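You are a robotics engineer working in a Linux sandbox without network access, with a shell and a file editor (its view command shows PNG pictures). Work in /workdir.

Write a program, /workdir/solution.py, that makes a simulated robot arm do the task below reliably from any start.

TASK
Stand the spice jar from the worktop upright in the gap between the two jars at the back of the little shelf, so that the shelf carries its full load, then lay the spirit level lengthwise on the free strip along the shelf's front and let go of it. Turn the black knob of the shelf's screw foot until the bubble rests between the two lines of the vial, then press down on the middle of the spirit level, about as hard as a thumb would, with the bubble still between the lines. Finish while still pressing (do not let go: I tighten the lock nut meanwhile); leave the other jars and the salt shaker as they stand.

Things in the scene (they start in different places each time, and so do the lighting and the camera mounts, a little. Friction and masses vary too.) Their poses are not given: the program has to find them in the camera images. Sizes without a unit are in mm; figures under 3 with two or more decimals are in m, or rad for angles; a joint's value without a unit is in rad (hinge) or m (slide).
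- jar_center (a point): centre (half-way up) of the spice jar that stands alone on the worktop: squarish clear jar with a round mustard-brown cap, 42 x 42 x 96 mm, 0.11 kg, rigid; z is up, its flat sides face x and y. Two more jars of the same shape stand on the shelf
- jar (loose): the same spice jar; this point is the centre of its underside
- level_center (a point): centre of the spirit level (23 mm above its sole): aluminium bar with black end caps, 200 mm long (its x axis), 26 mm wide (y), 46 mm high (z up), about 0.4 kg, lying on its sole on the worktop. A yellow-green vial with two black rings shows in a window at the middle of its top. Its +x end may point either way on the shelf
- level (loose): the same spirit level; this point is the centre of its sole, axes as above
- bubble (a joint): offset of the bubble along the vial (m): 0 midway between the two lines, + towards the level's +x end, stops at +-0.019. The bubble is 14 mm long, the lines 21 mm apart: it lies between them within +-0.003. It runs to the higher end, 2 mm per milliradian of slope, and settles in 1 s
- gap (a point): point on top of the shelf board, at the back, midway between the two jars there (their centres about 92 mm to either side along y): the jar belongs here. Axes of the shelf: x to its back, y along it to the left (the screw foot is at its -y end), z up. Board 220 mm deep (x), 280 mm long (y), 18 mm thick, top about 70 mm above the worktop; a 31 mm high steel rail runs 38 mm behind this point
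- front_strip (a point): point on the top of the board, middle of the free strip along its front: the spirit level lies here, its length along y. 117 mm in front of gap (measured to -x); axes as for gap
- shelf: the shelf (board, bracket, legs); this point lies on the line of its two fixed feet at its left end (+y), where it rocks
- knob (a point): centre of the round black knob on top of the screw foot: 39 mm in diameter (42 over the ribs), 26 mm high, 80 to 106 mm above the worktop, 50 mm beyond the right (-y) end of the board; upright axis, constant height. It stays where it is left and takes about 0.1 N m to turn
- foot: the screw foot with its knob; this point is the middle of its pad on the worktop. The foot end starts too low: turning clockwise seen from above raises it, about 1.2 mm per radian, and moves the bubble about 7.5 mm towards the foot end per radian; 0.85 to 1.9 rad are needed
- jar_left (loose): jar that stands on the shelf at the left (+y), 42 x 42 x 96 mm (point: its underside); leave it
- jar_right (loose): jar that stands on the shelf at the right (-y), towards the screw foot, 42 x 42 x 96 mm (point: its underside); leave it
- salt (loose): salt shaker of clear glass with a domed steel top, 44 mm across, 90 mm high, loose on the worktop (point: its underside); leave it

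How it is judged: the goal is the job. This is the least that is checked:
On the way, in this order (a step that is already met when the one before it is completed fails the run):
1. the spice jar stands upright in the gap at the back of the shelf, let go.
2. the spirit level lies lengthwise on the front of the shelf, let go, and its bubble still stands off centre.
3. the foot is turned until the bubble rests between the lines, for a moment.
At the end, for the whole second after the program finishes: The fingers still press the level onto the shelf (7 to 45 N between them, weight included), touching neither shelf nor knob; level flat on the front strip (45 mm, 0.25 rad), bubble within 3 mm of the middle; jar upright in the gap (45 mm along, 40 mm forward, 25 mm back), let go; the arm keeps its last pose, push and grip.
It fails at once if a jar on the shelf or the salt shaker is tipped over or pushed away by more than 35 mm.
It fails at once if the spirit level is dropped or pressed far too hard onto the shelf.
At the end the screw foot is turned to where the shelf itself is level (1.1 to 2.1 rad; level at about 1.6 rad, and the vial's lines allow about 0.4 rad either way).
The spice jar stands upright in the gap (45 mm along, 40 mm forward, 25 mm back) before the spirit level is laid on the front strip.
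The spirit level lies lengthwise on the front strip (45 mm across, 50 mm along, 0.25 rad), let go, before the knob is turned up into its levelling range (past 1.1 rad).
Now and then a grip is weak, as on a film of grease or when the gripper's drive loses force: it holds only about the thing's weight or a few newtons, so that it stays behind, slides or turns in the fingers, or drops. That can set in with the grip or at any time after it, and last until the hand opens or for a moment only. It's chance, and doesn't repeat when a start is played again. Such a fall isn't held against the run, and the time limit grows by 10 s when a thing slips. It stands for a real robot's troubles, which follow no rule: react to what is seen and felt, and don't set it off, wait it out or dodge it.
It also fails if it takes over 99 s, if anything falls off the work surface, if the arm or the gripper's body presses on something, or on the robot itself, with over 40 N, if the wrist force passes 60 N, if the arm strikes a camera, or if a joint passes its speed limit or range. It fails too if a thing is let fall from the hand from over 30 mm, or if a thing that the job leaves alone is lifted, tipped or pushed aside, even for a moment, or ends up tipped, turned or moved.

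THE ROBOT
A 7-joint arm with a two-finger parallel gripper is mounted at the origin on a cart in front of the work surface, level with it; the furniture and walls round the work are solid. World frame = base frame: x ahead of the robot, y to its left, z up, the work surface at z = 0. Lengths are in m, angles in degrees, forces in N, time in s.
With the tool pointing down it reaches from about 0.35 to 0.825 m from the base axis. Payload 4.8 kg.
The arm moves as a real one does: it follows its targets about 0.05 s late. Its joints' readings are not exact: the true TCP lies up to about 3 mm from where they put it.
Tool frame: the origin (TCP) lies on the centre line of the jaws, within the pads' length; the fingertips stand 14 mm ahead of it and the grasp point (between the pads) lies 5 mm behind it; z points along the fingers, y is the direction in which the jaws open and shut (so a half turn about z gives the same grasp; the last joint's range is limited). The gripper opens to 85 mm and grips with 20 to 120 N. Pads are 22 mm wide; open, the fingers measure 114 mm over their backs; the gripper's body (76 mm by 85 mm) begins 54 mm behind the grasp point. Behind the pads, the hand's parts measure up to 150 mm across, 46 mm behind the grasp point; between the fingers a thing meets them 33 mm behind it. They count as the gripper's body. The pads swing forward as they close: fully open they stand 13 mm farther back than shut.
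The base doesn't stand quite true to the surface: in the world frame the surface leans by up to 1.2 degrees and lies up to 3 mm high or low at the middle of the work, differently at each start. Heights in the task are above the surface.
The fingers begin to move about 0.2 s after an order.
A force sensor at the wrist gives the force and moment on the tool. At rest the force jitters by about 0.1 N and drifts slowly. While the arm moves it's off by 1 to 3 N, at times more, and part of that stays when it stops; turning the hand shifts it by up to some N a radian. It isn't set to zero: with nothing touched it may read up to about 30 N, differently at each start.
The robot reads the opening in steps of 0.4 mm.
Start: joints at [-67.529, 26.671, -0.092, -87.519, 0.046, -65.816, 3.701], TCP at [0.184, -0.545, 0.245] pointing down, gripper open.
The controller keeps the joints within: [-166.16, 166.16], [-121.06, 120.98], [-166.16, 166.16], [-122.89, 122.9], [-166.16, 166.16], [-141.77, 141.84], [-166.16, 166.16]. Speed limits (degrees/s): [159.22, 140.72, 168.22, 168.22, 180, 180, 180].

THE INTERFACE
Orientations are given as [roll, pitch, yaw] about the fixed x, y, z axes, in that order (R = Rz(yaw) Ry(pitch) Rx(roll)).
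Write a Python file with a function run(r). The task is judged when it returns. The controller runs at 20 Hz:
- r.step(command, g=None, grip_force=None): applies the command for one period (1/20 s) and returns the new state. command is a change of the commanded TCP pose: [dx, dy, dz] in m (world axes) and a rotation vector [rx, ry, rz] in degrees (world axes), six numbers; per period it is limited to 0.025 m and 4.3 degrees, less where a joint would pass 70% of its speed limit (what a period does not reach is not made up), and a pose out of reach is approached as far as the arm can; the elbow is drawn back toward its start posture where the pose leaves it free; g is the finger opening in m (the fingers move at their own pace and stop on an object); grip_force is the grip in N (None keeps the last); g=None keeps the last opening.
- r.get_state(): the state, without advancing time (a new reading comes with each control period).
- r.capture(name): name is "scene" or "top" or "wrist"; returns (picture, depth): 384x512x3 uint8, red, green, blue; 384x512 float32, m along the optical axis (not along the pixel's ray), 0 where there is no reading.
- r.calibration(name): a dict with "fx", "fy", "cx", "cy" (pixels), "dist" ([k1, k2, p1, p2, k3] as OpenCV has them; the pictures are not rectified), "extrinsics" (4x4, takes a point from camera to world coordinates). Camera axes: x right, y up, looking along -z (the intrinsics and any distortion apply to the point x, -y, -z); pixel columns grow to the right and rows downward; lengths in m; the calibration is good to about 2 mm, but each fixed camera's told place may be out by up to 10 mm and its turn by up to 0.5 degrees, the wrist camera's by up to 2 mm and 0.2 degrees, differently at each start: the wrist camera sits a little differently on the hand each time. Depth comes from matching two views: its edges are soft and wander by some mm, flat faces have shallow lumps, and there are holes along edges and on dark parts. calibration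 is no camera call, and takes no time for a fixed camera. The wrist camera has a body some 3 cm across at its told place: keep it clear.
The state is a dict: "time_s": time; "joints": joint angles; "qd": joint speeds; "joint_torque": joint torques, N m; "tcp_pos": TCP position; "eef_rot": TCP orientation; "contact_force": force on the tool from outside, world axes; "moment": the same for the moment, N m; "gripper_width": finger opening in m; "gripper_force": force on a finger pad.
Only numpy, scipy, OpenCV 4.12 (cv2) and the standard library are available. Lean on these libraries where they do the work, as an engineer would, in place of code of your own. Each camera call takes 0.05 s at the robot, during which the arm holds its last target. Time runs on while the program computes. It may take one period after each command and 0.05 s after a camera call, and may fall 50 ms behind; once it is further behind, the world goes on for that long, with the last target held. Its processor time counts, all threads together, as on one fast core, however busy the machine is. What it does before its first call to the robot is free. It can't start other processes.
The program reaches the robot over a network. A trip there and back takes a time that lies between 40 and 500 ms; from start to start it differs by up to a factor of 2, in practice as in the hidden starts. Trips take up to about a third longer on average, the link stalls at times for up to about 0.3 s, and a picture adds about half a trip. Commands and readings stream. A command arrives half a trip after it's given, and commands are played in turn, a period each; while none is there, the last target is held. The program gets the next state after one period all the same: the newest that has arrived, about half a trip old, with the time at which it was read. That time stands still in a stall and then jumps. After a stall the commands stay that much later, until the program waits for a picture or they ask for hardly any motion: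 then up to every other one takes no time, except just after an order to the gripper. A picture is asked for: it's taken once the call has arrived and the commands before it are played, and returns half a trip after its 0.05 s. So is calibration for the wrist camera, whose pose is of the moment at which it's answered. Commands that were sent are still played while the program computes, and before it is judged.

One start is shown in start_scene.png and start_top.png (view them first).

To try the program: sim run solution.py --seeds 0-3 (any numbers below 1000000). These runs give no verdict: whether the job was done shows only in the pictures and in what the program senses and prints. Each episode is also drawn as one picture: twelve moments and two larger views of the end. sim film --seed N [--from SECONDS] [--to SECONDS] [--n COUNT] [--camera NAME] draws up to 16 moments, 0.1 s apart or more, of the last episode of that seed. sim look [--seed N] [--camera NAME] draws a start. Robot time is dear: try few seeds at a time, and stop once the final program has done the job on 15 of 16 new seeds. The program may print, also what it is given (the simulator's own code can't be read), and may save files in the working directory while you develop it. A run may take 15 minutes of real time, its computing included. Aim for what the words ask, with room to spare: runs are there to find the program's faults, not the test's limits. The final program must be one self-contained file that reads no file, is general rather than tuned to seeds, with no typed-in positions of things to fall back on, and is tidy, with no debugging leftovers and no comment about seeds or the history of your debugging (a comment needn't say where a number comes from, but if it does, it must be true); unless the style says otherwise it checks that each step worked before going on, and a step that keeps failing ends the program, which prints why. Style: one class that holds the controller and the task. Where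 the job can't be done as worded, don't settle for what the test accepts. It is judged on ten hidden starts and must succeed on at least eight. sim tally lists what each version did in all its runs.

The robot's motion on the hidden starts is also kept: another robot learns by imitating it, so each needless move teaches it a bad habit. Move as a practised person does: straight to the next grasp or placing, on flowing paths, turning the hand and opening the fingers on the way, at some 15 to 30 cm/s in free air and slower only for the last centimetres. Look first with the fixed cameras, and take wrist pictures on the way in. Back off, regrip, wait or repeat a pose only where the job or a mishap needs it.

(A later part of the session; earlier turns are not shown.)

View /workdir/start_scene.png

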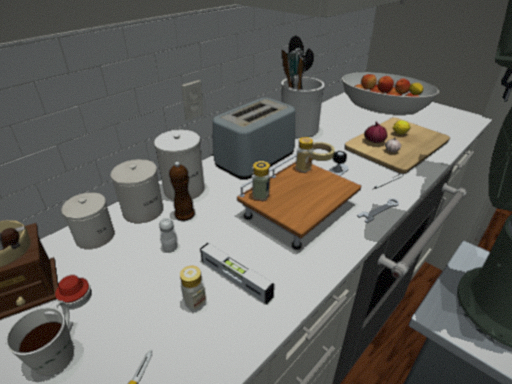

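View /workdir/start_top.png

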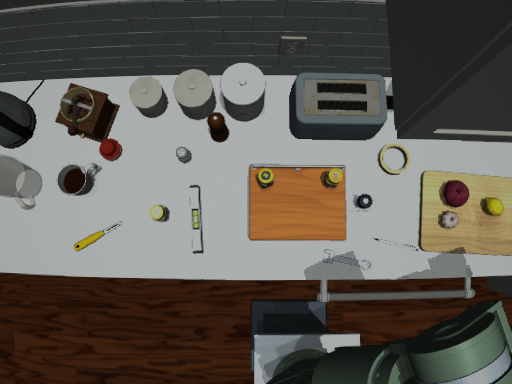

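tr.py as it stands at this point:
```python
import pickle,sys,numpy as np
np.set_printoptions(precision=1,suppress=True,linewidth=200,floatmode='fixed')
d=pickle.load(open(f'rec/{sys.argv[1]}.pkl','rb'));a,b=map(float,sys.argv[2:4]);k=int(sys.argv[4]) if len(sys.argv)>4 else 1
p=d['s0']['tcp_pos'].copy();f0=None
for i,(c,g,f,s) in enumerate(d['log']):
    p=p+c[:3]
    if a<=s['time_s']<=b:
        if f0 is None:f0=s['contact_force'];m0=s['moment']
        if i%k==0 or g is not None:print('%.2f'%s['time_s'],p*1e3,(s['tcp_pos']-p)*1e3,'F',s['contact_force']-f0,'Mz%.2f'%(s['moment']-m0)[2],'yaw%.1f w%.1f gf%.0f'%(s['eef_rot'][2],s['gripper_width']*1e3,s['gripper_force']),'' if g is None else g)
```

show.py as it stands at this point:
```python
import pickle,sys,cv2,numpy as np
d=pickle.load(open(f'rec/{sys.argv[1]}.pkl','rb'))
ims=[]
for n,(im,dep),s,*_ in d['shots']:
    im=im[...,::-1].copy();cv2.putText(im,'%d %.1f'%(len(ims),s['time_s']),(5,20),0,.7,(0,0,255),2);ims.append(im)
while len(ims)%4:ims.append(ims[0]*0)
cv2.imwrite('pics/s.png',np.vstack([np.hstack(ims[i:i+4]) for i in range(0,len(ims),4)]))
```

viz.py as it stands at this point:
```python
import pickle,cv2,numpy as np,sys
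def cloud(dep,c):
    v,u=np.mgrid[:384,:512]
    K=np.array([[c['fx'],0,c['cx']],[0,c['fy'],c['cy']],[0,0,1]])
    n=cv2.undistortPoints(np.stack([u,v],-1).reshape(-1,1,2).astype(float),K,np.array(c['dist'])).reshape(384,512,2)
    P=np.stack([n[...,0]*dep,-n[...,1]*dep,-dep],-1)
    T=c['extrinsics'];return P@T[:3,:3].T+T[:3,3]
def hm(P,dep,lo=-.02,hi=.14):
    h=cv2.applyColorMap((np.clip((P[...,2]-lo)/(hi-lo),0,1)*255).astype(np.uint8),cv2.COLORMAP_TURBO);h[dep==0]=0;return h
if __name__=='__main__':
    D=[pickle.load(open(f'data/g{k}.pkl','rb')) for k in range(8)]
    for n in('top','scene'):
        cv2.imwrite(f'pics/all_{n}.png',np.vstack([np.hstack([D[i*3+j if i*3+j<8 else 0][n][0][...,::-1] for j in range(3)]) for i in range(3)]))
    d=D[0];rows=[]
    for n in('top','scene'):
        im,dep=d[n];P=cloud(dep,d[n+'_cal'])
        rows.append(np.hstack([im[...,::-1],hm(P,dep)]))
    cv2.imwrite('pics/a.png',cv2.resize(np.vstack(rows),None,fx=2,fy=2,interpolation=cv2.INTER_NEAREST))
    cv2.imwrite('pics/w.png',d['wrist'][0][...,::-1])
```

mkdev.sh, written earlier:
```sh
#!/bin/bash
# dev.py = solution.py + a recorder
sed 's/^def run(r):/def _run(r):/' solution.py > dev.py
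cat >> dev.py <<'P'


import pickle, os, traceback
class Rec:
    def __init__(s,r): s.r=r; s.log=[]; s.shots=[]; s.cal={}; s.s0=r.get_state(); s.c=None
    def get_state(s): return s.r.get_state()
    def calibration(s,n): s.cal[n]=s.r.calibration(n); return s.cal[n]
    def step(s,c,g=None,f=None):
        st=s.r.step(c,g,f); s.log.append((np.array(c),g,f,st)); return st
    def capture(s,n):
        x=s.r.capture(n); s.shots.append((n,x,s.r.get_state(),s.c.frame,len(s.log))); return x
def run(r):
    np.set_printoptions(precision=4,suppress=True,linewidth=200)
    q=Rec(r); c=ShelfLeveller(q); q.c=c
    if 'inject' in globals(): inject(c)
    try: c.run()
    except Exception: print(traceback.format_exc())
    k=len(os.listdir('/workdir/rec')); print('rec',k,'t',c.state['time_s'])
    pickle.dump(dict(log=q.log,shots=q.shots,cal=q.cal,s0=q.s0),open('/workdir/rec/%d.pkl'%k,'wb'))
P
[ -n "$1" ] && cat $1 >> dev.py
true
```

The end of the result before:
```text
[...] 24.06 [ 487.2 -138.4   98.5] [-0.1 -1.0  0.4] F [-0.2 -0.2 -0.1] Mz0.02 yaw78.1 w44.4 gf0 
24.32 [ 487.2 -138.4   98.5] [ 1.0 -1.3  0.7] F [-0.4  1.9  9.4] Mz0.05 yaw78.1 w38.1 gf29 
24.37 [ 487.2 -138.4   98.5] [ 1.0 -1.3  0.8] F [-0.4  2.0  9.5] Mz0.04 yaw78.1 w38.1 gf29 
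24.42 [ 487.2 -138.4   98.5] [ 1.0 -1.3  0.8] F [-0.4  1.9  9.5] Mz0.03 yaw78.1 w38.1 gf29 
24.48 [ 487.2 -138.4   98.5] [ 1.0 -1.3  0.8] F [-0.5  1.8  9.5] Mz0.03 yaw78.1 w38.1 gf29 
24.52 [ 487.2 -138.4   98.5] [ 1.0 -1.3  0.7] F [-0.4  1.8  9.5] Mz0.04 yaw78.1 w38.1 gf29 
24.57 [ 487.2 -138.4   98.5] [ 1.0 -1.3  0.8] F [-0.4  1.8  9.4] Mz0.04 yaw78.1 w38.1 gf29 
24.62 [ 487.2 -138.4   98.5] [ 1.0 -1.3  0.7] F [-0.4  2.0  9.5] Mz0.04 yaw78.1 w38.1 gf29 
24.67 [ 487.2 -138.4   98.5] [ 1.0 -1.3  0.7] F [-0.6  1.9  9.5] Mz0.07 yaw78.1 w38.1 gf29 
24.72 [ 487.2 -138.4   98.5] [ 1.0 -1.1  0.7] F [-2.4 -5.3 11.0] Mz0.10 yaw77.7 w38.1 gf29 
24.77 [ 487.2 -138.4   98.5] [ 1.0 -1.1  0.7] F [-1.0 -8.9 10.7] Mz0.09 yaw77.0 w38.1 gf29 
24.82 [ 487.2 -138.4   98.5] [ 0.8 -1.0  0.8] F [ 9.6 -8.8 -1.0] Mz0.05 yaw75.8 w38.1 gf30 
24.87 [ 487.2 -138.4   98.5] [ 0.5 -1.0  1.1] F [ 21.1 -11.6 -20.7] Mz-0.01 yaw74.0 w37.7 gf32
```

```bash
cd /workdir; cat > t5.py <<'E'
import pickle,numpy as np
np.set_printoptions(precision=2,suppress=True,linewidth=220,floatmode='fixed')
log,shots=pickle.load(open('data/ex.pkl','rb'))
for i in range(208,256):
    p,s=log[i];print('%.2f'%s['time_s'],(s['tcp_pos']-p)*1e3,s['joints'],s['joint_torque'])
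d=pickle.load(open('rec/0.pkl','rb'))
for c,g,f,s in d['log']:
    if 10.5<s['time_s']<11.5 or s['time_s']>24.6:print('%.2f'%s['time_s'],s['tcp_pos']*1e3,s['qd'],s['joint_torque'],s['contact_force'])
E
python3 t5.py
```

```text
11.56 [-1.22 -1.32 -0.30] [  43.09   34.73   -2.32 -103.39    1.89  -42.16   39.78] [ 21.07 -86.41 -23.67  -0.59   6.68   5.52  -0.70]
11.61 [-0.92 -1.12 -0.83] [  43.09   34.79   -2.33 -103.41    1.92  -42.02   39.75] [ 22.78 -80.10 -22.82  -0.78   6.62   5.49  -0.70]
11.88 [-0.42 -1.20 -0.72] [  43.14   34.79   -2.43 -103.42    1.96  -41.93   39.71] [  20.09 -108.69  -18.19    0.96    6.60    5.50   -0.72]
11.94 [-0.45 -1.18 -0.73] [  43.14   34.79   -2.43 -103.42    1.96  -41.93   39.70] [  21.33 -112.78  -18.57    1.60    6.77    5.42   -0.72]
11.98 [-0.47 -1.14 -0.72] [  43.14   34.79   -2.43 -103.42    1.96  -41.93   39.68] [  20.86 -115.81  -18.97    2.08    6.96    5.36   -0.74]
12.03 [-0.49 -1.11 -0.72] [  43.15   34.79   -2.43 -103.42    1.96  -41.93   39.61] [  19.14 -119.43  -17.82    2.11    6.88    5.33   -0.73]
12.08 [-0.45 -1.06 -0.59] [  43.15   34.77   -2.43 -103.42    1.96  -41.93   39.46] [  13.27 -120.51  -13.02    1.01    5.96    5.36   -0.83]
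12.14 [-0.32 -0.94 -0.22] [  43.15   34.73   -2.43 -103.42    1.96  -41.93   39.09] [  -1.33 -121.11   -0.95   -2.37    3.20    5.63   -0.85]
12.18 [-0.16 -0.79  0.18] [  43.15   34.69   -2.43 -103.42    1.96  -41.93   38.67] [ -16.76 -121.03   12.24   -6.36   -0.21    6.00   -0.86]
12.23 [-0.39 -0.23  0.62] [  43.14   34.62   -2.36 -103.44    1.96  -41.93   37.96] [ -34.35 -120.59   20.78   -8.33   -6.38    6.64   -0.93]
12.28 [-1.26  0.73  0.71] [  43.05   34.53   -2.15 -103.52    1.95  -41.91   37.02] [ -35.94 -118.54   17.35   -6.77  -11.31    6.09   -0.96]
12.34 [-1.75  1.58  0.74] [  42.83   34.40   -1.75 -103.67    1.68  -41.83   35.60] [ -35.38 -118.24   14.06   -5.67  -10.29    5.66   -1.05]
12.39 [-1.95  1.76  0.72] [  42.56   34.29   -1.34 -103.83    1.32  -41.79   34.09] [ -34.39 -118.74   13.71   -5.64   -9.40    5.80   -1.07]
12.43 [-1.99  1.80  0.73] [  42.28   34.18   -0.95 -103.97    0.99  -41.76   32.62] [ -33.42 -119.26   14.23   -5.87   -9.53    5.77   -1.05]
12.48 [-2.00  1.79  0.70] [  41.90   34.03   -0.43 -104.16    0.56  -41.70   30.61] [ -32.91 -119.82   15.28   -6.28   -9.82    5.79   -1.08]
12.53 [-1.97  1.74  0.69] [  41.46   33.87    0.15 -104.38    0.08  -41.65   28.33] [ -32.54 -119.83   15.90   -6.58   -9.85    5.80   -1.09]
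12.59 [-1.94  1.70  0.69] [  40.89   33.67    0.90 -104.66   -0.55  -41.58   25.37] [ -32.42 -119.14   16.20   -6.75   -9.79    5.76   -1.16]
12.63 [-1.93  1.67  0.71] [  40.45   33.51    1.49 -104.87   -1.03  -41.53   23.05] [ -31.95 -118.07   15.91   -6.64   -9.77    5.74   -1.13]
12.68 [-1.93  1.68  0.73] [  39.88   33.31    2.24 -105.15   -1.64  -41.47   20.08] [ -31.51 -116.61   15.64   -6.54   -9.76    5.76   -1.14]
12.73 [-1.94  1.69  0.76] [  39.28   33.10    3.04 -105.44   -2.27  -41.41   16.92] [ -30.91 -114.87   15.32   -6.41   -9.71    5.75   -1.10]
12.78 [-1.95  1.69  0.81] [  38.66   32.89    3.86 -105.75   -2.92  -41.35   13.61] [ -30.13 -113.08   15.00   -6.29   -9.62    5.76   -1.10]
12.83 [-1.93  1.69  0.87] [  38.02   32.67    4.71 -106.06   -3.59  -41.30   10.16] [ -29.22 -111.36   14.55   -6.03   -9.54    5.74   -1.11]
12.88 [-1.93  1.70  0.93] [  37.36   32.46    5.56 -106.37   -4.25  -41.25    6.61] [ -28.19 -109.73   14.08   -5.78   -9.50    5.72   -1.09]
12.93 [-1.93  1.67  0.97] [  36.70   32.26    6.42 -106.68   -4.91  -41.20    3.00] [ -27.04 -108.30   13.51   -5.51   -9.37    5.73   -1.08]
12.98 [-1.92  1.65  1.01] [  36.05   32.07    7.27 -106.99   -5.56  -41.16   -0.64] [ -25.84 -106.99   12.90   -5.21   -9.27    5.71   -1.09]
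13.03 [-1.91  1.64  1.05] [  35.41   31.88    8.10 -107.29   -6.18  -41.12   -4.27] [ -24.55 -105.81   12.23   -4.82   -9.13    5.69   -1.07]
13.09 [-1.93  1.57  1.06] [  34.68   31.68    9.02 -107.63   -6.87  -41.09   -8.45] [ -22.84 -104.51   11.27   -4.37   -9.02    5.69   -0.98]
13.13 [-1.94  1.54  1.08] [  34.19   31.55    9.65 -107.86   -7.34  -41.07  -11.38] [ -21.95 -103.97   10.79   -4.08   -8.91    5.68   -1.01]
13.18 [-1.94  1.51  1.09] [  33.64   31.40   10.37 -108.12   -7.86  -41.05  -14.78] [ -20.61 -103.19   10.09   -3.69   -8.79    5.67   -0.96]
13.23 [-1.95  1.46  1.09] [  33.12   31.27   11.02 -108.35   -8.33  -41.04  -18.05] [ -19.32 -102.54    9.32   -3.29   -8.68    5.69   -0.92]
13.29 [-1.97  1.41  1.07] [  32.59   31.14   11.70 -108.60   -8.83  -41.03  -21.64] [ -17.60 -101.83    8.26   -2.78   -8.50    5.71   -0.84]
13.33 [-1.98  1.36  1.07] [  32.25   31.06   12.13 -108.75   -9.13  -41.02  -24.04] [ -16.97 -101.61    7.93   -2.50   -8.42    5.69   -0.85]
13.38 [-2.00  1.32  1.06] [  31.90   30.98   12.58 -108.91   -9.45  -41.02  -26.72] [ -15.93 -101.29    7.24   -2.14   -8.30    5.71   -0.82]
13.43 [-2.02  1.29  1.05] [  31.62   30.92   12.94 -109.04   -9.70  -41.01  -29.16] [ -15.05 -101.06    6.71   -1.79   -8.20    5.68   -0.80]
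13.48 [-2.03  1.24  1.03] [  31.40   30.87   13.22 -109.14   -9.90  -41.01  -31.34] [ -14.30 -100.89    6.19   -1.45   -8.09    5.70   -0.75]
13.53 [-2.05  1.21  1.01] [  31.24   30.83   13.41 -109.21  -10.04  -41.01  -33.26] [ -13.76 -100.81    5.82   -1.20   -8.03    5.69   -0.73]
13.58 [-2.06  1.18  0.99] [  31.15   30.82   13.52 -109.25  -10.11  -41.01  -34.91] [ -13.39 -100.80    5.57   -0.95   -7.96    5.65   -0.72]
13.63 [-2.06  1.16  0.98] [  31.13   30.81   13.55 -109.26  -10.13  -41.01  -36.30] [ -12.56 -100.24    4.82   -0.60   -7.80    5.57   -0.70]
13.68 [-2.06  1.16  0.98] [  31.13   30.81   13.55 -109.26  -10.13  -41.01  -37.43] [  1.67 -95.99  -4.89   2.48  -6.03   5.51  -0.68]
13.73 [-2.07  1.16  0.97] [  31.13   30.81   13.55 -109.26  -10.13  -41.01  -38.32] [ 19.42 -89.44 -19.48   7.35  -3.57   5.40  -0.67]
13.78 [-1.90  0.81  1.01] [  31.14   30.81   13.50 -109.26  -10.13  -41.01  -38.99] [ 31.37 -79.56 -27.48  14.51  -0.85   5.26  -0.67]
13.83 [-1.52 -0.28  1.08] [  31.23   30.81   13.31 -109.26  -10.13  -41.01  -39.47] [ 33.13 -67.78 -26.55  23.54   3.55   5.09  -0.67]
14.10 [-0.53 -2.70  1.90] [  31.89   30.84   12.29 -109.08   -9.70  -41.01  -40.15] [ 13.76 -33.57  -0.28  41.80   6.03   4.15  -0.76]
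14.15 [ 0.07 -2.16  1.74] [  31.89   30.88   12.29 -108.99   -9.70  -41.01  -40.16] [ 29.14 -31.59  -8.50  43.04   7.94   3.97  -0.89]
14.20 [ 0.14 -1.22  1.11] [  31.94   30.95   12.27 -108.89   -9.61  -41.01  -40.31] [ 39.63 -29.69 -27.97  46.64   9.28   3.05  -0.67]
14.25 [-0.16 -0.06  0.03] [  32.12   31.04   12.11 -108.74   -9.33  -41.01  -40.44] [ 30.00 -34.61 -28.56  47.93   7.63   0.36  -0.71]
14.30 [ 0.09  0.80 -1.33] [  32.35   31.15   11.81 -108.53   -9.00  -41.01  -40.52] [ 21.64 -40.96 -22.38  49.94   7.36  -5.57  -0.62]
14.35 [ 0.49  0.96 -2.88] [  32.58   31.26   11.46 -108.26   -8.65  -41.18  -40.52] [ 17.32 -46.36 -17.03  52.42   8.11  -8.19  -0.20]
10.55 [578.25  35.18 155.86] [-0.93  5.18  1.06  0.19 -0.39  3.70 -0.11] [  -9.78 -136.53    3.90   18.98   -8.63    8.42   -0.70] [  2.67   9.77 -20.40]
10.59 [579.61  35.39 154.31] [ 0.12  2.25  0.55 -0.00 -0.21  9.26  0.00] [ -13.99 -118.70    5.65    4.81   -8.86    6.81   -0.72] [  3.24  10.29 -20.14]
10.64 [582.19  35.80 153.71] [ 0.03 -0.08  0.45 -1.27 -0.35  8.68 -0.02] [-12.77 -89.03   6.86  -7.41  -8.84   5.53  -0.72] [  4.55   8.82 -19.79]
10.69 [583.38  36.04 153.00] [-0.05 -0.05  0.63 -3.54 -0.42  6.88 -0.01] [-13.62 -76.63   7.81  -7.73  -8.71   5.56  -0.60] [  4.70   9.94 -18.96]
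10.74 [583.15  36.21 151.72] [-0.00  0.05  0.77 -4.87 -0.29  5.66 -0.06] [-15.28 -65.05   7.86  -2.27  -8.72   5.65  -0.53] [  4.06   9.66 -19.45]
10.79 [582.27  36.42 150.29] [ 0.01  0.00  0.92 -4.62 -0.28  4.27  0.01] [-17.54 -55.93   7.45   3.49  -8.83   5.66  -0.40] [  2.34   9.33 -19.64]
10.85 [581.23  36.70 148.91] [-0.00 -0.05  0.92 -3.13 -0.49  2.70  0.04] [-20.80 -48.69   6.94   6.99  -8.90   5.68  -0.18] [  3.04   9.80 -20.38]
10.89 [580.79  36.92 148.28] [ 0.02  0.03  0.89 -1.90 -0.47  1.86 -0.03] [-23.52 -44.40   6.80   7.02  -8.84   5.67  -0.04] [  3.67  10.06 -19.92]
10.94 [580.61  37.17 147.82] [-0.02  0.29  0.77 -0.75 -0.56  1.03 -0.04] [-27.29 -43.97   6.87   5.36  -8.83   5.70   0.17] [  3.62  10.08 -20.17]
10.99 [580.62  37.30 147.45] [-0.51  0.56  0.76 -0.25 -0.52  0.64  0.04] [-25.51 -45.51   6.78   3.28  -8.81   5.70   0.43] [  3.49  10.38 -20.06]
11.04 [580.66  37.22 147.07] [-0.73  0.57  0.69  0.02 -0.58  0.25  0.00] [-23.83 -47.83   6.81   1.79  -8.84   5.73   0.74] [  3.15  10.51 -14.36]
11.09 [580.71  36.97 146.85] [-0.83  0.44  0.59 -0.07 -0.75  0.02  1.18] [-22.60 -45.40   7.69  -0.33  -8.42   6.28   0.79] [ 1.56 10.12 -0.32]
11.14 [580.81  36.71 146.72] [-0.62  0.15  0.54  0.03 -0.41  0.72 -0.03] [-22.21 -38.82   8.47  -3.38  -8.27   7.57   0.79] [-0.16 12.47  8.93]
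11.20 [581.00  36.51 146.60] [-0.53  0.01  0.50 -0.00 -0.43 -0.02 -0.06] [-22.50 -41.86   9.37  -3.92  -7.99   7.52   0.90] [-2.18 12.29 11.53]
11.24 [581.06  36.49 146.59] [-0.45 -0.01  0.60  0.02 -0.36 -0.03  1.34] [-23.25 -43.53   9.15  -4.42  -8.32   7.62   0.82] [-2.71 12.04 13.98]
11.29 [581.12  36.52 146.56] [-0.44 -0.05  0.66  0.05 -0.49  0.04  0.06] [-23.77 -45.00   8.99  -5.20  -8.34   7.72   0.80] [-3.11 11.80 15.05]
11.34 [581.15  36.52 146.28] [-0.53  0.35  0.78 -0.69 -0.32  2.00  0.99] [-22.92 -46.83   8.67  -4.01  -8.24   6.24   0.71] [  2.67  10.45 -19.34]
11.39 [581.15  36.66 145.93] [-0.53  0.16  0.87 -1.19 -0.20  0.42  0.10] [-22.32 -49.49   7.22   0.79  -8.79   5.25   0.73] [  3.32  10.28 -18.61]
11.44 [580.63  36.69 145.51] [-0.51  0.17  0.78 -1.02 -0.39 -0.07  0.93] [-22.61 -48.95   6.80   2.17  -8.82   5.66   0.66] [  3.41   9.91 -19.24]
11.49 [580.23  36.65 145.15] [-0.49  0.21  0.65 -0.71 -0.44 -0.01  0.46] [-22.54 -49.46   6.85   2.75  -8.69   5.82   0.70] [  3.32  10.52 -19.19]
24.62 [ 488.17 -139.67   99.26] [-0.02  0.04 -0.01 -0.01 -0.02 -0.06 -0.02] [ -9.46 -96.05   5.39  -4.05   7.28   2.99   0.15] [ 3.43  9.17 -8.89]
24.67 [ 488.18 -139.67   99.27] [ 0.02  0.00  0.03  0.05 -0.02  0.02  1.84] [ -1.49 -91.80  -0.56  -2.26   8.45   2.85   1.06] [ 3.26  9.15 -8.85]
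24.72 [ 488.20 -139.51   99.25] [-0.07 -0.03 -0.10 -0.01  1.38  0.05  9.44] [ 14.51 -83.21 -13.25   1.51   8.60   2.54   1.04] [ 1.40  1.91 -7.32]
24.77 [ 488.15 -139.44   99.25] [ 0.43  0.01 -1.60  0.01  2.23  0.15 15.82] [ 36.74 -69.13 -26.94   7.96  10.94   2.01   1.15] [ 2.78 -1.66 -7.65]
24.82 [ 487.90 -139.44   99.37] [ 2.84  0.06 -4.91  0.12  5.52  0.35 24.71] [ 44.09 -49.11 -32.95  17.38  10.64   1.12   1.20] [ 13.46  -1.56 -19.34]
24.87 [ 487.62 -139.36   99.60] [ 5.56  0.38 -8.10  0.01  7.71  2.30 33.48] [ 44.11 -27.13 -35.08  29.63  10.04  -2.47   1.26] [ 24.94  -4.40 -39.08]
```

```bash
cd /workdir; cat > inj1.py <<'E'
BUMP_FORCE=45
def inject(c):
    def go():
        self=c
        self.survey()
        yaw=self.shelf.yaw+90
        self.move((self.pose(self.shelf.knob+0.09*UP,yaw),FAST))
        v=self.look_wrist(); knob=self.find_knob(v,self.shelf.knob)
        grip=knob-KNOB_GRASP_DEPTH*UP
        self.zero_force()
        self.move((self.pose(knob+0.02*UP,yaw),0.15),(self.pose(grip,yaw),NEAR),opening=.055)
        for g in (.044,.042,.041,.040,.039,.038,.037,.036,.034,.030,.041):
            self.step(opening=g,grip=20); self.wait(.5)
            print(g,self.state['gripper_width'],self.state['gripper_force'],self.force())
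        self.step(opening=.0375);self.wait(.5);print('turn',self.state['time_s'])
        self.move((self.target-[0,0,0,30,0,0],0.1),(self.target-[0,0,0,60,0,0],0.1),blend=1.2)
        self.release(.06)
        self.move((self.target+[0,0,.1,0,0,0],.2),(self.pose(self.level+[-.035,0,.14],0),FAST),(self.pose(self.level+[-.035,0,.06],0),FAST),opening=.016)
        v=self.look_wrist(); L,y=self.find_level(v,0,self.level); y=self.nearest(y,0,180)
        self.zero_force(); print('press',self.state['time_s'],L)
        self.move((self.pose(L+(FINGERTIP+.006)*UP,y),.06))
        for i in range(120):
            if self.force()[2]>3: break
            self.step(self.target-np.r_[.0003*UP*self.fresh,0,0,0])
        print('contact',self.tool()[1]-L)
        self.wait(1)
        for i in range(60):
            e=13-self.force()[2]
            self.step(self.target-np.r_[np.clip(1e-5*e,-.0003,.0003)*UP*self.fresh,0,0,0])
        self.look_wrist();self.wait(1)
    c.run=go
E
./mkdev.sh inj1.py; sim run dev.py --seeds 1-1; python3 tr.py 1 9.5 13.5 2
```

```text
seed 1: ran (26.91 s, 0.07 s of it while the program computed)
  peaks (forces smoothed over 0.04 s; joint_speed as a share of its limit): {'wrist_N': 29.76, 'joint_speed': 0.3}
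  printed:
    0.044 0.04403 0.0 [ 0.0432 -0.1194  0.5197]
    0.042 0.04218 2.8065812587738037 [ 5.0554  0.2298 -0.9538]
    0.041 0.04107 3.9198124408721924 [ 7.3093  0.2084 -0.248 ]
    0.04 0.03996 4.88316223025322 [ 9.1233  0.3321 -0.3237]
    0.039 0.03922 5.894055962562561 [11.3554  0.2832 -0.265 ]
    0.038 0.03848 17.646269649267197 [9.8722 1.0445 2.2879]
    0.037 0.03811 20.049686282873154 [11.5099  0.6603  1.2172]
    0.036 0.03811 20.046299546957016 [11.4702  0.7495  1.1437]
    0.034 0.03811 20.04507288336754 [11.4304  0.8334  1.2353]
    0.03 0.03811 20.04431203007698 [11.3586  0.8016  1.158 ]
    0.041 0.04107 6.092236340045929 [11.731   0.0599  3.1564]
    turn 11.5917
    press 17.3333 [0.4632 0.3356 0.0495]
    contact [0.0016 0.0009 0.0139]
    rec 1 t 25.475
seed 1 drawn, picture: /workdir/pics/film_11_1.png
1 run
9.54 [527.9 -97.0 100.2] [ 2.5 -0.2  1.3] F [0.0 0.0 0.0] Mz0.00 yaw92.6 w38.1 gf20 
9.64 [527.9 -97.0 100.2] [ 2.5 -0.2  1.3] F [-0.0 -0.1  0.1] Mz0.01 yaw92.6 w38.1 gf20 
9.74 [527.9 -97.0 100.2] [ 2.5 -0.2  1.3] F [-0.0 -0.0  0.3] Mz0.00 yaw92.6 w38.1 gf20 
9.84 [527.9 -97.0 100.2] [ 2.5 -0.2  1.3] F [-0.1  0.0  0.2] Mz0.00 yaw92.6 w38.1 gf20 
9.94 [527.9 -97.0 100.2] [ 2.5 -0.2  1.3] F [-0.1  0.1  0.2] Mz0.01 yaw92.6 w38.1 gf20 
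9.99 [527.9 -97.0 100.2] [ 2.5 -0.2  1.3] F [-0.2 -0.0  0.1] Mz0.01 yaw92.6 w38.1 gf20 0.03
10.03 [527.9 -97.0 100.2] [ 2.5 -0.2  1.3] F [-0.1  0.0  0.2] Mz-0.00 yaw92.6 w38.1 gf20 
10.14 [527.9 -97.0 100.2] [ 2.5 -0.2  1.3] F [-0.1 -0.1  0.1] Mz0.00 yaw92.6 w38.1 gf20 
10.24 [527.9 -97.0 100.2] [ 2.5 -0.2  1.3] F [-0.1  0.0  0.2] Mz0.00 yaw92.6 w38.1 gf20 
10.34 [527.9 -97.0 100.2] [ 2.5 -0.2  1.3] F [-0.0  0.1  0.1] Mz0.01 yaw92.6 w38.1 gf20 
10.44 [527.9 -97.0 100.2] [ 2.5 -0.2  1.3] F [-0.0  0.0  0.2] Mz0.01 yaw92.6 w38.1 gf20 
10.54 [527.9 -97.0 100.2] [ 2.5 -0.2  1.3] F [-0.1 -0.0  0.2] Mz-0.00 yaw92.6 w38.1 gf20 0.041
10.64 [527.9 -97.0 100.2] [ 2.5 -0.2  1.3] F [-0.1 -0.0  0.2] Mz0.02 yaw92.6 w38.1 gf20 
10.74 [527.9 -97.0 100.2] [ 2.5 -0.2  1.3] F [0.0 0.0 0.2] Mz0.01 yaw92.6 w38.1 gf20 
10.84 [527.9 -97.0 100.2] [ 2.3 -0.2  1.2] F [-8.0 -0.3 -2.2] Mz0.02 yaw92.6 w39.6 gf2 
10.94 [527.9 -97.0 100.2] [ 1.5 -0.3  1.1] F [-2.5  0.5 -0.4] Mz0.04 yaw92.6 w41.1 gf5 
11.04 [527.9 -97.0 100.2] [ 1.4 -0.2  1.0] F [ 0.2 -0.7  2.1] Mz0.01 yaw92.6 w41.1 gf6 
11.09 [527.9 -97.0 100.2] [ 1.4 -0.2  1.1] F [-0.6 -0.9 -0.1] Mz0.01 yaw92.6 w41.1 gf6 0.0375
11.14 [527.9 -97.0 100.2] [ 1.5 -0.2  1.1] F [-3.6 -0.6 -3.4] Mz0.03 yaw92.6 w41.1 gf4 
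11.24 [527.9 -97.0 100.2] [ 1.5 -0.2  1.1] F [-2.5 -0.1 -1.0] Mz0.02 yaw92.6 w41.1 gf5 
11.33 [527.9 -97.0 100.2] [ 1.5 -0.2  1.1] F [-3.7 -0.2 -0.6] Mz0.03 yaw92.6 w41.1 gf4 
11.44 [527.9 -97.0 100.2] [ 2.5 -0.2  1.5] F [ 2.4 -1.6 -2.0] Mz0.03 yaw92.6 w38.1 gf20 
11.54 [527.9 -97.0 100.2] [ 2.5 -0.2  1.5] F [-0.5 -0.3 -4.1] Mz0.04 yaw92.6 w38.1 gf21 
11.64 [527.9 -97.0 100.2] [ 2.5 -0.2  1.4] F [ 3.1 -0.3  2.1] Mz0.02 yaw92.6 w38.1 gf22 
11.74 [527.9 -97.0 100.2] [ 2.4 -0.2  1.5] F [ 5.6 -1.2  0.1] Mz0.00 yaw92.6 w38.1 gf22 
11.84 [527.9 -97.0 100.2] [ 2.4 -0.2  1.5] F [ 5.2 -1.6 -2.7] Mz0.02 yaw92.6 w38.1 gf22 
11.94 [527.9 -97.0 100.2] [ 2.5 -0.2  1.5] F [ 2.7 -0.8 -1.1] Mz0.08 yaw92.5 w38.1 gf21 
12.04 [527.9 -97.0 100.2] [ 2.5 -0.2  1.5] F [ 1.6 -0.5 -0.4] Mz0.10 yaw92.3 w38.1 gf22 
12.14 [527.9 -97.0 100.2] [ 2.5 -0.2  1.5] F [ 0.7  0.3 -1.1] Mz0.11 yaw91.3 w38.1 gf22 
12.24 [527.9 -97.0 100.2] [ 2.5 -0.2  1.5] F [-2.0  0.9  0.9] Mz0.09 yaw89.6 w38.1 gf22 
12.34 [527.9 -97.0 100.2] [ 2.4 -0.2  1.5] F [ 1.0 -0.6 -3.0] Mz0.09 yaw87.0 w38.1 gf21 
12.44 [527.9 -97.0 100.2] [ 2.4 -0.2  1.5] F [ 0.4 -0.1 -1.5] Mz0.09 yaw83.3 w38.1 gf21 
12.54 [527.9 -97.0 100.2] [ 2.3 -0.1  1.5] F [-0.8  0.9 -0.1] Mz0.08 yaw78.6 w38.1 gf21 
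12.64 [527.9 -97.0 100.2] [ 2.3 -0.1  1.4] F [-0.3  1.2  0.9] Mz0.08 yaw73.1 w38.1 gf21 
12.74 [527.9 -97.0 100.2] [ 2.2 -0.1  1.4] F [-2.2  0.7  3.4] Mz0.07 yaw67.1 w38.1 gf21 
12.84 [527.9 -97.0 100.2] [ 2.2 -0.0  1.4] F [-1.5  3.0  5.1] Mz0.05 yaw60.8 w38.1 gf21 
12.94 [527.9 -97.0 100.2] [2.1 0.0 1.3] F [-1.6  4.1  8.1] Mz0.04 yaw54.7 w38.1 gf22 
13.04 [527.9 -97.0 100.2] [2.1 0.1 1.3] F [-4.1  4.2 11.0] Mz0.04 yaw49.0 w38.1 gf22 
13.14 [527.9 -97.0 100.2] [2.0 0.1 1.3] F [-4.0  4.9  9.7] Mz0.05 yaw44.0 w38.1 gf22 
13.24 [527.9 -97.0 100.2] [1.9 0.1 1.2] F [-3.4  5.1 13.4] Mz0.04 yaw40.0 w38.1 gf22 
13.33 [527.9 -97.0 100.2] [1.9 0.2 1.2] F [-4.3  5.0 12.8] Mz0.02 yaw37.1 w38.1 gf22 
13.44 [527.9 -97.0 100.2] [1.8 0.2 1.1] F [-4.9  3.7 11.9] Mz0.02 yaw34.9 w38.1 gf22
```

```bash
cd /workdir; python3 tr.py 1 17.3 26 2; python3 show.py 1; python3 -c "
import cv2;a=cv2.imread('pics/s.png');cv2.imwrite('pics/s.png',a[:,512:])"
```

View /workdir/pics/s.png

```text
17.38 [423.6 341.8  99.7] [0.9 0.1 1.7] F [0.0 0.0 0.0] Mz0.00 yaw0.1 w15.9 gf0 
17.48 [424.1 341.8  99.4] [-0.1 -0.4  1.7] F [0.2 0.1 0.4] Mz-0.00 yaw0.0 w15.9 gf0 
17.58 [425.7 341.5  98.1] [-1.9 -0.1  2.6] F [0.0 0.1 0.5] Mz0.01 yaw0.0 w15.9 gf0 
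17.68 [428.8 341.0  95.7] [-5.0  1.0  4.5] F [-0.2  0.1  0.5] Mz0.00 yaw0.0 w15.9 gf0 
17.77 [433.1 340.4  92.5] [-8.5  2.2  7.3] F [-0.8  0.2  0.5] Mz0.01 yaw0.5 w15.9 gf0 
17.88 [437.8 339.6  88.9] [-9.8  1.5  9.6] F [1.0 0.6 1.7] Mz0.01 yaw1.8 w15.9 gf0 
17.98 [442.5 338.9  85.3] [-11.3  -0.6   8.9] F [-0.4  0.0  0.3] Mz0.01 yaw3.3 w15.9 gf0 
18.08 [447.2 338.1  81.7] [-11.6  -1.6   6.8] F [0.6 0.4 0.3] Mz-0.00 yaw4.8 w15.9 gf0 
18.18 [452.0 337.4  78.1] [-10.8  -1.0   6.0] F [0.2 0.5 1.0] Mz0.00 yaw6.2 w15.9 gf0 
18.28 [456.5 336.7  74.6] [-9.3 -0.3  5.2] F [0.1 1.1 0.8] Mz0.00 yaw8.0 w15.9 gf0 
18.38 [460.1 336.1  71.8] [-7.9 -0.1  4.9] F [0.2 0.1 0.7] Mz-0.00 yaw9.5 w15.9 gf0 
18.48 [462.3 335.8  70.2] [-5.2 -0.0  4.0] F [-0.8  0.4  1.2] Mz0.01 yaw11.0 w15.9 gf0 
18.58 [463.1 335.7  69.6] [-2.2 -0.3  2.3] F [-0.6  0.7  0.3] Mz0.01 yaw12.1 w15.9 gf0 
18.68 [463.2 335.6  69.5] [-0.4 -0.7  0.7] F [ 0.1 -0.2  0.7] Mz-0.00 yaw12.7 w15.9 gf0 
18.77 [463.2 335.6  68.9] [ 0.0 -0.8  0.7] F [-0.3  0.4  0.4] Mz-0.00 yaw12.9 w15.9 gf0 
18.88 [463.2 335.6  68.3] [ 0.1 -0.8  1.3] F [-0.2  0.1  0.7] Mz-0.00 yaw12.9 w15.9 gf0 
18.98 [463.2 335.6  67.7] [ 0.5 -0.5  1.9] F [-0.3  0.4  0.5] Mz-0.00 yaw12.9 w15.9 gf0 
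19.08 [463.2 335.6  67.1] [ 0.8 -0.2  2.5] F [-0.1  0.0  0.4] Mz-0.02 yaw12.9 w15.9 gf0 
19.18 [463.2 335.6  66.5] [ 1.1 -0.0  3.0] F [-0.5  0.0  0.6] Mz-0.00 yaw12.9 w15.9 gf0 
19.28 [463.2 335.6  65.9] [1.1 0.0 2.9] F [0.2 0.3 0.3] Mz-0.01 yaw12.9 w15.9 gf0 
19.38 [463.2 335.6  65.3] [ 1.1 -0.0  2.4] F [0.2 0.2 0.5] Mz0.01 yaw12.9 w15.9 gf0 
19.48 [463.2 335.6  64.7] [ 1.0 -0.1  2.1] F [-0.3 -0.1  0.4] Mz-0.01 yaw12.9 w15.9 gf0 
19.58 [463.2 335.6  64.1] [ 1.1 -0.0  2.0] F [-0.2  0.1  0.4] Mz0.00 yaw12.9 w15.9 gf0 
19.68 [463.2 335.6  63.5] [1.3 0.1 2.2] F [-0.7  0.1  0.6] Mz-0.01 yaw12.9 w15.9 gf0 
19.78 [463.2 335.6  62.9] [1.4 0.2 2.5] F [ 0.1 -0.4  0.8] Mz-0.01 yaw12.9 w15.9 gf0 
19.88 [463.2 335.6  62.3] [1.4 0.7 2.5] F [-0.1  0.2  0.5] Mz-0.02 yaw13.0 w15.9 gf0 
19.98 [463.2 335.6  61.7] [1.4 0.9 2.6] F [-0.4  0.2  0.6] Mz-0.00 yaw13.0 w15.9 gf0 
20.08 [463.2 335.6  61.1] [1.5 0.9 2.5] F [-0.6  0.4  0.6] Mz0.00 yaw13.0 w15.9 gf0 
20.18 [463.2 335.6  60.8] [1.6 0.9 2.4] F [-2.6 -0.5 20.5] Mz-0.00 yaw13.0 w15.9 gf10 
20.28 [463.2 335.6  60.8] [1.6 0.9 2.3] F [-5.8 -2.0 28.6] Mz-0.03 yaw13.0 w15.9 gf14 
20.38 [463.2 335.6  60.8] [1.6 0.9 2.3] F [-5.9 -2.3 28.9] Mz-0.03 yaw13.0 w15.9 gf14 
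20.48 [463.2 335.6  60.8] [1.6 1.0 2.3] F [-6.1 -2.2 28.7] Mz-0.03 yaw13.0 w15.9 gf14 
20.58 [463.2 335.6  60.8] [1.6 1.0 2.3] F [-6.2 -2.3 28.8] Mz-0.03 yaw13.0 w15.9 gf14 
20.68 [463.2 335.6  60.8] [1.6 1.0 2.3] F [-6.0 -2.3 28.8] Mz-0.03 yaw13.0 w15.9 gf14 
20.78 [463.2 335.6  60.8] [1.6 0.9 2.3] F [-6.1 -2.4 28.8] Mz-0.03 yaw13.0 w15.9 gf14 
20.88 [463.2 335.6  60.8] [1.6 1.0 2.3] F [-6.1 -2.3 28.8] Mz-0.03 yaw13.0 w15.9 gf14 
20.98 [463.2 335.6  60.8] [1.6 0.9 2.3] F [-6.0 -2.3 28.7] Mz-0.02 yaw13.0 w15.9 gf14 
21.08 [463.2 335.6  60.8] [1.6 0.9 2.3] F [-6.1 -2.2 28.8] Mz-0.02 yaw13.0 w15.9 gf14 
21.18 [463.2 335.6  60.9] [1.6 1.0 2.2] F [-6.1 -2.4 28.8] Mz-0.03 yaw13.0 w15.9 gf14 
21.28 [463.2 335.6  61.2] [1.6 1.0 1.9] F [-6.0 -2.3 28.8] Mz-0.02 yaw13.0 w15.9 gf14 
21.38 [463.2 335.6  61.5] [1.6 1.0 1.6] F [-6.0 -2.4 28.8] Mz-0.02 yaw13.0 w15.9 gf14 
21.48 [463.2 335.6  61.9] [1.6 1.0 1.2] F [-6.1 -2.2 28.7] Mz-0.03 yaw13.0 w15.9 gf14 
21.58 [463.2 335.6  62.2] [1.6 1.0 0.9] F [-6.0 -2.3 28.7] Mz-0.03 yaw13.0 w15.9 gf14 
21.68 [463.2 335.6  62.5] [1.6 1.0 0.6] F [-6.1 -2.3 28.8] Mz-0.04 yaw13.0 w15.9 gf14 
21.78 [463.2 335.6  62.8] [1.6 0.9 0.3] F [-6.1 -2.3 28.7] Mz-0.04 yaw13.0 w15.9 gf14 
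21.88 [463.2 335.6  63.1] [ 1.6  0.9 -0.0] F [-6.0 -2.2 28.8] Mz-0.04 yaw13.0 w15.9 gf14 
21.98 [463.2 335.6  63.4] [ 1.6  0.9 -0.3] F [-6.1 -2.2 28.8] Mz-0.02 yaw13.0 w15.9 gf14 
22.08 [463.2 335.6  63.8] [ 1.6  0.9 -0.6] F [-6.1 -2.2 28.8] Mz-0.03 yaw13.0 w15.9 gf14 
22.18 [463.2 335.6  64.1] [ 1.6  0.9 -1.0] F [-6.1 -2.2 28.9] Mz-0.03 yaw13.0 w15.9 gf14 
22.28 [463.2 335.6  64.4] [ 1.6  0.9 -1.3] F [-6.1 -2.3 28.8] Mz-0.02 yaw13.0 w15.9 gf14 
22.38 [463.2 335.6  64.7] [ 1.6  0.9 -1.6] F [-6.1 -2.5 28.9] Mz-0.02 yaw13.0 w15.9 gf14 
22.48 [463.2 335.6  65.0] [ 1.6  0.9 -1.9] F [-5.9 -2.3 28.8] Mz-0.03 yaw13.0 w15.9 gf14 
22.58 [463.2 335.6  65.3] [ 1.6  0.9 -2.2] F [-6.1 -2.4 28.8] Mz-0.02 yaw13.0 w15.9 gf14 
22.68 [463.2 335.6  65.6] [ 1.6  0.9 -2.5] F [-6.0 -2.3 28.9] Mz-0.04 yaw13.0 w15.9 gf14 
22.78 [463.2 335.6  66.0] [ 1.6  0.9 -2.9] F [-6.1 -2.3 28.9] Mz-0.03 yaw13.0 w15.9 gf14 
22.88 [463.2 335.6  66.3] [ 1.5  0.9 -3.1] F [-2.2  0.0 26.3] Mz-0.01 yaw13.0 w15.9 gf13 
22.98 [463.2 335.6  66.5] [ 1.6  0.9 -3.4] F [-2.0 -0.1 25.2] Mz-0.00 yaw13.0 w15.9 gf12 
23.08 [463.2 335.6  66.7] [ 1.5  0.9 -3.4] F [-0.2  0.9 10.2] Mz0.01 yaw13.0 w15.9 gf5 
23.18 [463.2 335.6  66.6] [ 1.5  0.9 -3.3] F [1.4 1.6 7.1] Mz0.01 yaw13.0 w15.9 gf3 
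23.28 [463.2 335.6  66.5] [ 1.5  0.9 -3.2] F [1.3 1.8 7.2] Mz0.00 yaw13.0 w15.9 gf3 
23.38 [463.2 335.6  66.4] [ 1.5  0.9 -3.1] F [1.5 1.7 7.2] Mz0.00 yaw13.0 w15.9 gf3 
23.48 [463.2 335.6  66.3] [ 1.5  0.9 -3.0] F [1.4 1.6 7.2] Mz0.01 yaw13.0 w15.9 gf3 
23.58 [463.2 335.6  66.1] [ 1.5  0.9 -2.8] F [1.4 1.7 7.1] Mz-0.00 yaw13.0 w15.9 gf3 
23.68 [463.2 335.6  66.0] [ 1.5  0.9 -2.7] F [1.4 1.7 7.1] Mz0.02 yaw13.0 w15.9 gf3 
23.78 [463.2 335.6  65.9] [ 1.5  0.9 -2.6] F [1.5 1.8 7.1] Mz0.00 yaw13.0 w15.9 gf3 
23.88 [463.2 335.6  65.8] [ 1.5  0.9 -2.5] F [1.5 1.7 7.2] Mz-0.00 yaw13.0 w15.9 gf3 
23.98 [463.2 335.6  65.7] [ 1.5  0.9 -2.4] F [1.5 1.8 7.1] Mz0.00 yaw13.0 w15.9 gf3 
24.08 [463.2 335.6  65.5] [ 1.5  0.9 -2.3] F [1.6 1.7 7.1] Mz0.01 yaw13.0 w15.9 gf3 
24.18 [463.2 335.6  65.5] [ 1.5  0.9 -2.2] F [1.5 1.7 7.1] Mz0.01 yaw13.0 w15.9 gf3 
24.53 [463.2 335.6  65.5] [ 1.5  0.9 -2.2] F [1.4 1.7 7.1] Mz0.01 yaw13.0 w15.9 gf3 
24.63 [463.2 335.6  65.5] [ 1.5  0.9 -2.2] F [1.6 1.7 7.2] Mz0.01 yaw13.0 w15.9 gf3 
24.73 [463.2 335.6  65.5] [ 1.5  0.9 -2.2] F [1.6 1.7 7.1] Mz0.01 yaw13.0 w15.9 gf3 
24.83 [463.2 335.6  65.5] [ 1.5  0.9 -2.2] F [1.5 1.7 7.1] Mz-0.00 yaw13.0 w15.9 gf3 
24.93 [463.2 335.6  65.5] [ 1.5  0.9 -2.2] F [1.4 1.7 7.0] Mz0.02 yaw13.0 w15.9 gf3 
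25.02 [463.2 335.6  65.5] [ 1.5  0.9 -2.2] F [1.6 1.7 7.2] Mz0.01 yaw13.0 w15.9 gf3 
25.12 [463.2 335.6  65.5] [ 1.5  0.9 -2.2] F [1.4 1.7 7.0] Mz0.00 yaw13.0 w15.9 gf3 
25.23 [463.2 335.6  65.5] [ 1.5  0.9 -2.2] F [1.5 1.7 7.0] Mz0.02 yaw13.0 w15.9 gf3 
25.33 [463.2 335.6  65.5] [ 1.5  0.9 -2.2] F [1.6 1.6 7.1] Mz0.00 yaw13.0 w15.9 gf3 
25.43 [463.2 335.6  65.5] [ 1.5  0.9 -2.2] F [1.6 1.7 7.2] Mz-0.01 yaw13.0 w15.9 gf3
```

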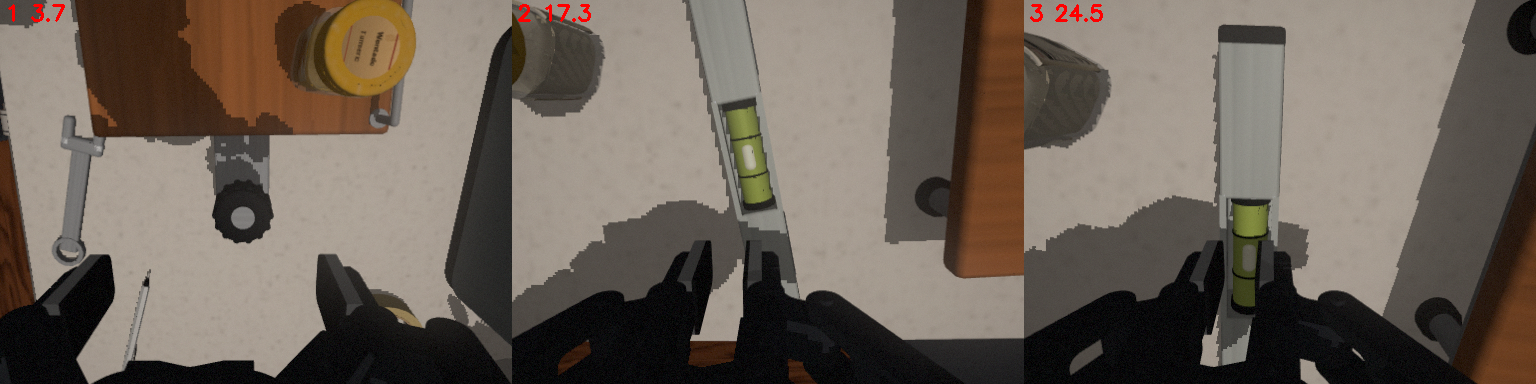

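```bash
cd /workdir; cat > t6.py <<'E'
from viz import *
from scipy.spatial.transform import Rotation as Ro
np.set_printoptions(precision=3,suppress=True,linewidth=220)
d=pickle.load(open('rec/0.pkl','rb'))
n,(im,dep),s,*_=d['shots'][4];P=cloud(dep,d['cal']['top'])
az=np.arctan2(s['tcp_pos'][1],s['tcp_pos'][0]);Q=Ro.from_euler('z',-az).apply(P[(dep>0)]-s['tcp_pos']);print(s['joints'])
q=(Q[:,2]>.2)&(Q[:,0]>-.08)&(np.hypot(Q[:,0],Q[:,1])<.22);print(np.percentile(Q[q],[.5,99.5],axis=0))
s0=d['s0'];R=Ro.from_euler('xyz',s0['eef_rot'],degrees=True).as_matrix();T=np.eye(4);T[:3,:3]=R;T[:3,3]=s0['tcp_pos']
c=dict(d['cal']['wrist']);c['extrinsics']=np.linalg.inv(T)@c['extrinsics']
o=[]
for i in(2,5):
    im,dep=d['shots'][i][1];P=cloud(dep,c);o.append(hm(-P,dep,-.03,.05))
    q=(dep>0)&(abs(P[...,1])<.008)&(P[...,2]<.08);a=np.full((384,512,3),255,np.uint8)
    a[np.clip(192+P[q][:,2]*2500,0,383).astype(int),np.clip(200+P[q][:,0]*2500,0,511).astype(int)]=im[q][:,::-1];o.append(a)
cv2.imwrite('pics/a.png',np.hstack(o))
for c_,g,f,s in d['log'][::12]:print(round(s['time_s'],1),s['joints'].round(1))
E
python3 t6.py
```

View /workdir/pics/a.png

```text
[ 38.934  27.003   2.963 -99.036  -1.077 -53.441  38.503]
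[[-0.079 -0.037  0.22 ]
 [ 0.05   0.143  0.489]]
0.3 [-67.5  26.7  -0.1 -87.6   0.1 -65.8   3.7]
0.9 [-63.8  23.3  -0.1 -92.9   0.  -63.8   3.6]
1.5 [ -48.4   12.6    1.1 -107.8   -0.   -59.3    7. ]
2.1 [ -30.4    6.5    6.  -115.6   -0.6  -57.5   16.4]
2.7 [ -13.     7.2   12.2 -115.6   -1.8  -57.3   26.9]
3.3 [   4.4   10.7   16.4 -114.    -3.7  -55.7   38.8]
3.9 [  20.2   19.4   19.4 -105.4   -7.8  -56.    48.7]
4.5 [ 29.   27.   18.9 -95.7 -10.1 -58.7  51.2]
5.2 [ 32.5  30.1  16.  -92.2  -8.9 -58.9  48.4]
5.8 [ 36.2  39.2  16.1 -85.5 -11.3 -56.1  44.2]
6.4 [ 38.3  42.9  12.8 -86.2 -10.3 -51.7  43.3]
7.0 [ 39.6  43.1  11.  -84.6  -8.7 -52.3  42.2]
7.6 [ 40.1  40.4   9.3 -84.7  -6.4 -54.8  39.7]
8.2 [ 33.7  27.1   3.4 -94.8  -1.  -57.1  31.2]
8.8 [  23.2   23.4   -4.9 -103.     3.4  -53.4   26.6]
9.4 [ 12.1  27.2  -5.1 -97.8   4.  -55.1  17.7]
10.2 [ 10.4  29.   -3.7 -94.6   3.3 -55.8  17.2]
10.8 [  8.3  33.8  -2.2 -91.6   2.6 -54.3  16.9]
11.4 [  8.   34.   -1.8 -91.9   2.3 -54.   17. ]
12.0 [  7.7  30.5  -1.4 -89.9   1.8 -60.   17.7]
12.6 [ 20.3  24.1   0.3 -94.9   0.8 -60.7  25.7]
13.2 [ 35.4  25.2   3.1 -99.   -0.8 -54.8  36.5]
14.1 [ 39.2  27.1   2.8 -99.   -0.8 -53.3  38.3]
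14.7 [ 38.7  36.4   1.9 -99.   -0.6 -44.8  37.6]
15.3 [ 38.7  41.2   1.3 -99.4  -0.2 -39.   37.2]
15.9 [ 39.3  41.2   0.8 -99.4   0.3 -39.   36.9]
16.5 [ 39.5  40.4   0.4 -98.9   0.6 -40.5  36.3]
17.1 [ 34.8  30.    4.6 -98.8  -1.7 -49.5  13.6]
17.7 [  16.3   24.7    7.2 -107.8   -2.6  -47.   -36.2]
18.4 [   6.8   21.8    6.  -112.9   -1.9  -44.8  -64.4]
19.1 [   8.8   24.3    3.3 -113.3   -0.6  -42.3  -65.9]
19.8 [  10.3   26.6    1.4 -113.6    0.5  -39.8  -66.9]
20.4 [  11.4   26.7   -0.1 -112.6    1.5  -41.1  -67.9]
20.9 [   9.1   20.    -2.4 -110.6    2.4  -49.   -72.6]
21.7 [   6.3   21.    -3.9 -109.6    3.1  -49.5  -78.1]
22.3 [  -8.7   25.3   -5.  -103.6    3.8  -51.7  -93.6]
23.1 [  -8.9   26.3   -4.6 -103.5    3.9  -49.7  -93.8]
23.7 [  -9.4   31.8   -4.  -105.1    4.4  -43.6  -94. ]
24.1 [  -9.4   31.8   -4.  -105.1    4.4  -43.6  -94. ]
24.9 [  -9.1   31.8   -4.5 -105.1    5.   -43.3  -90.6]
```

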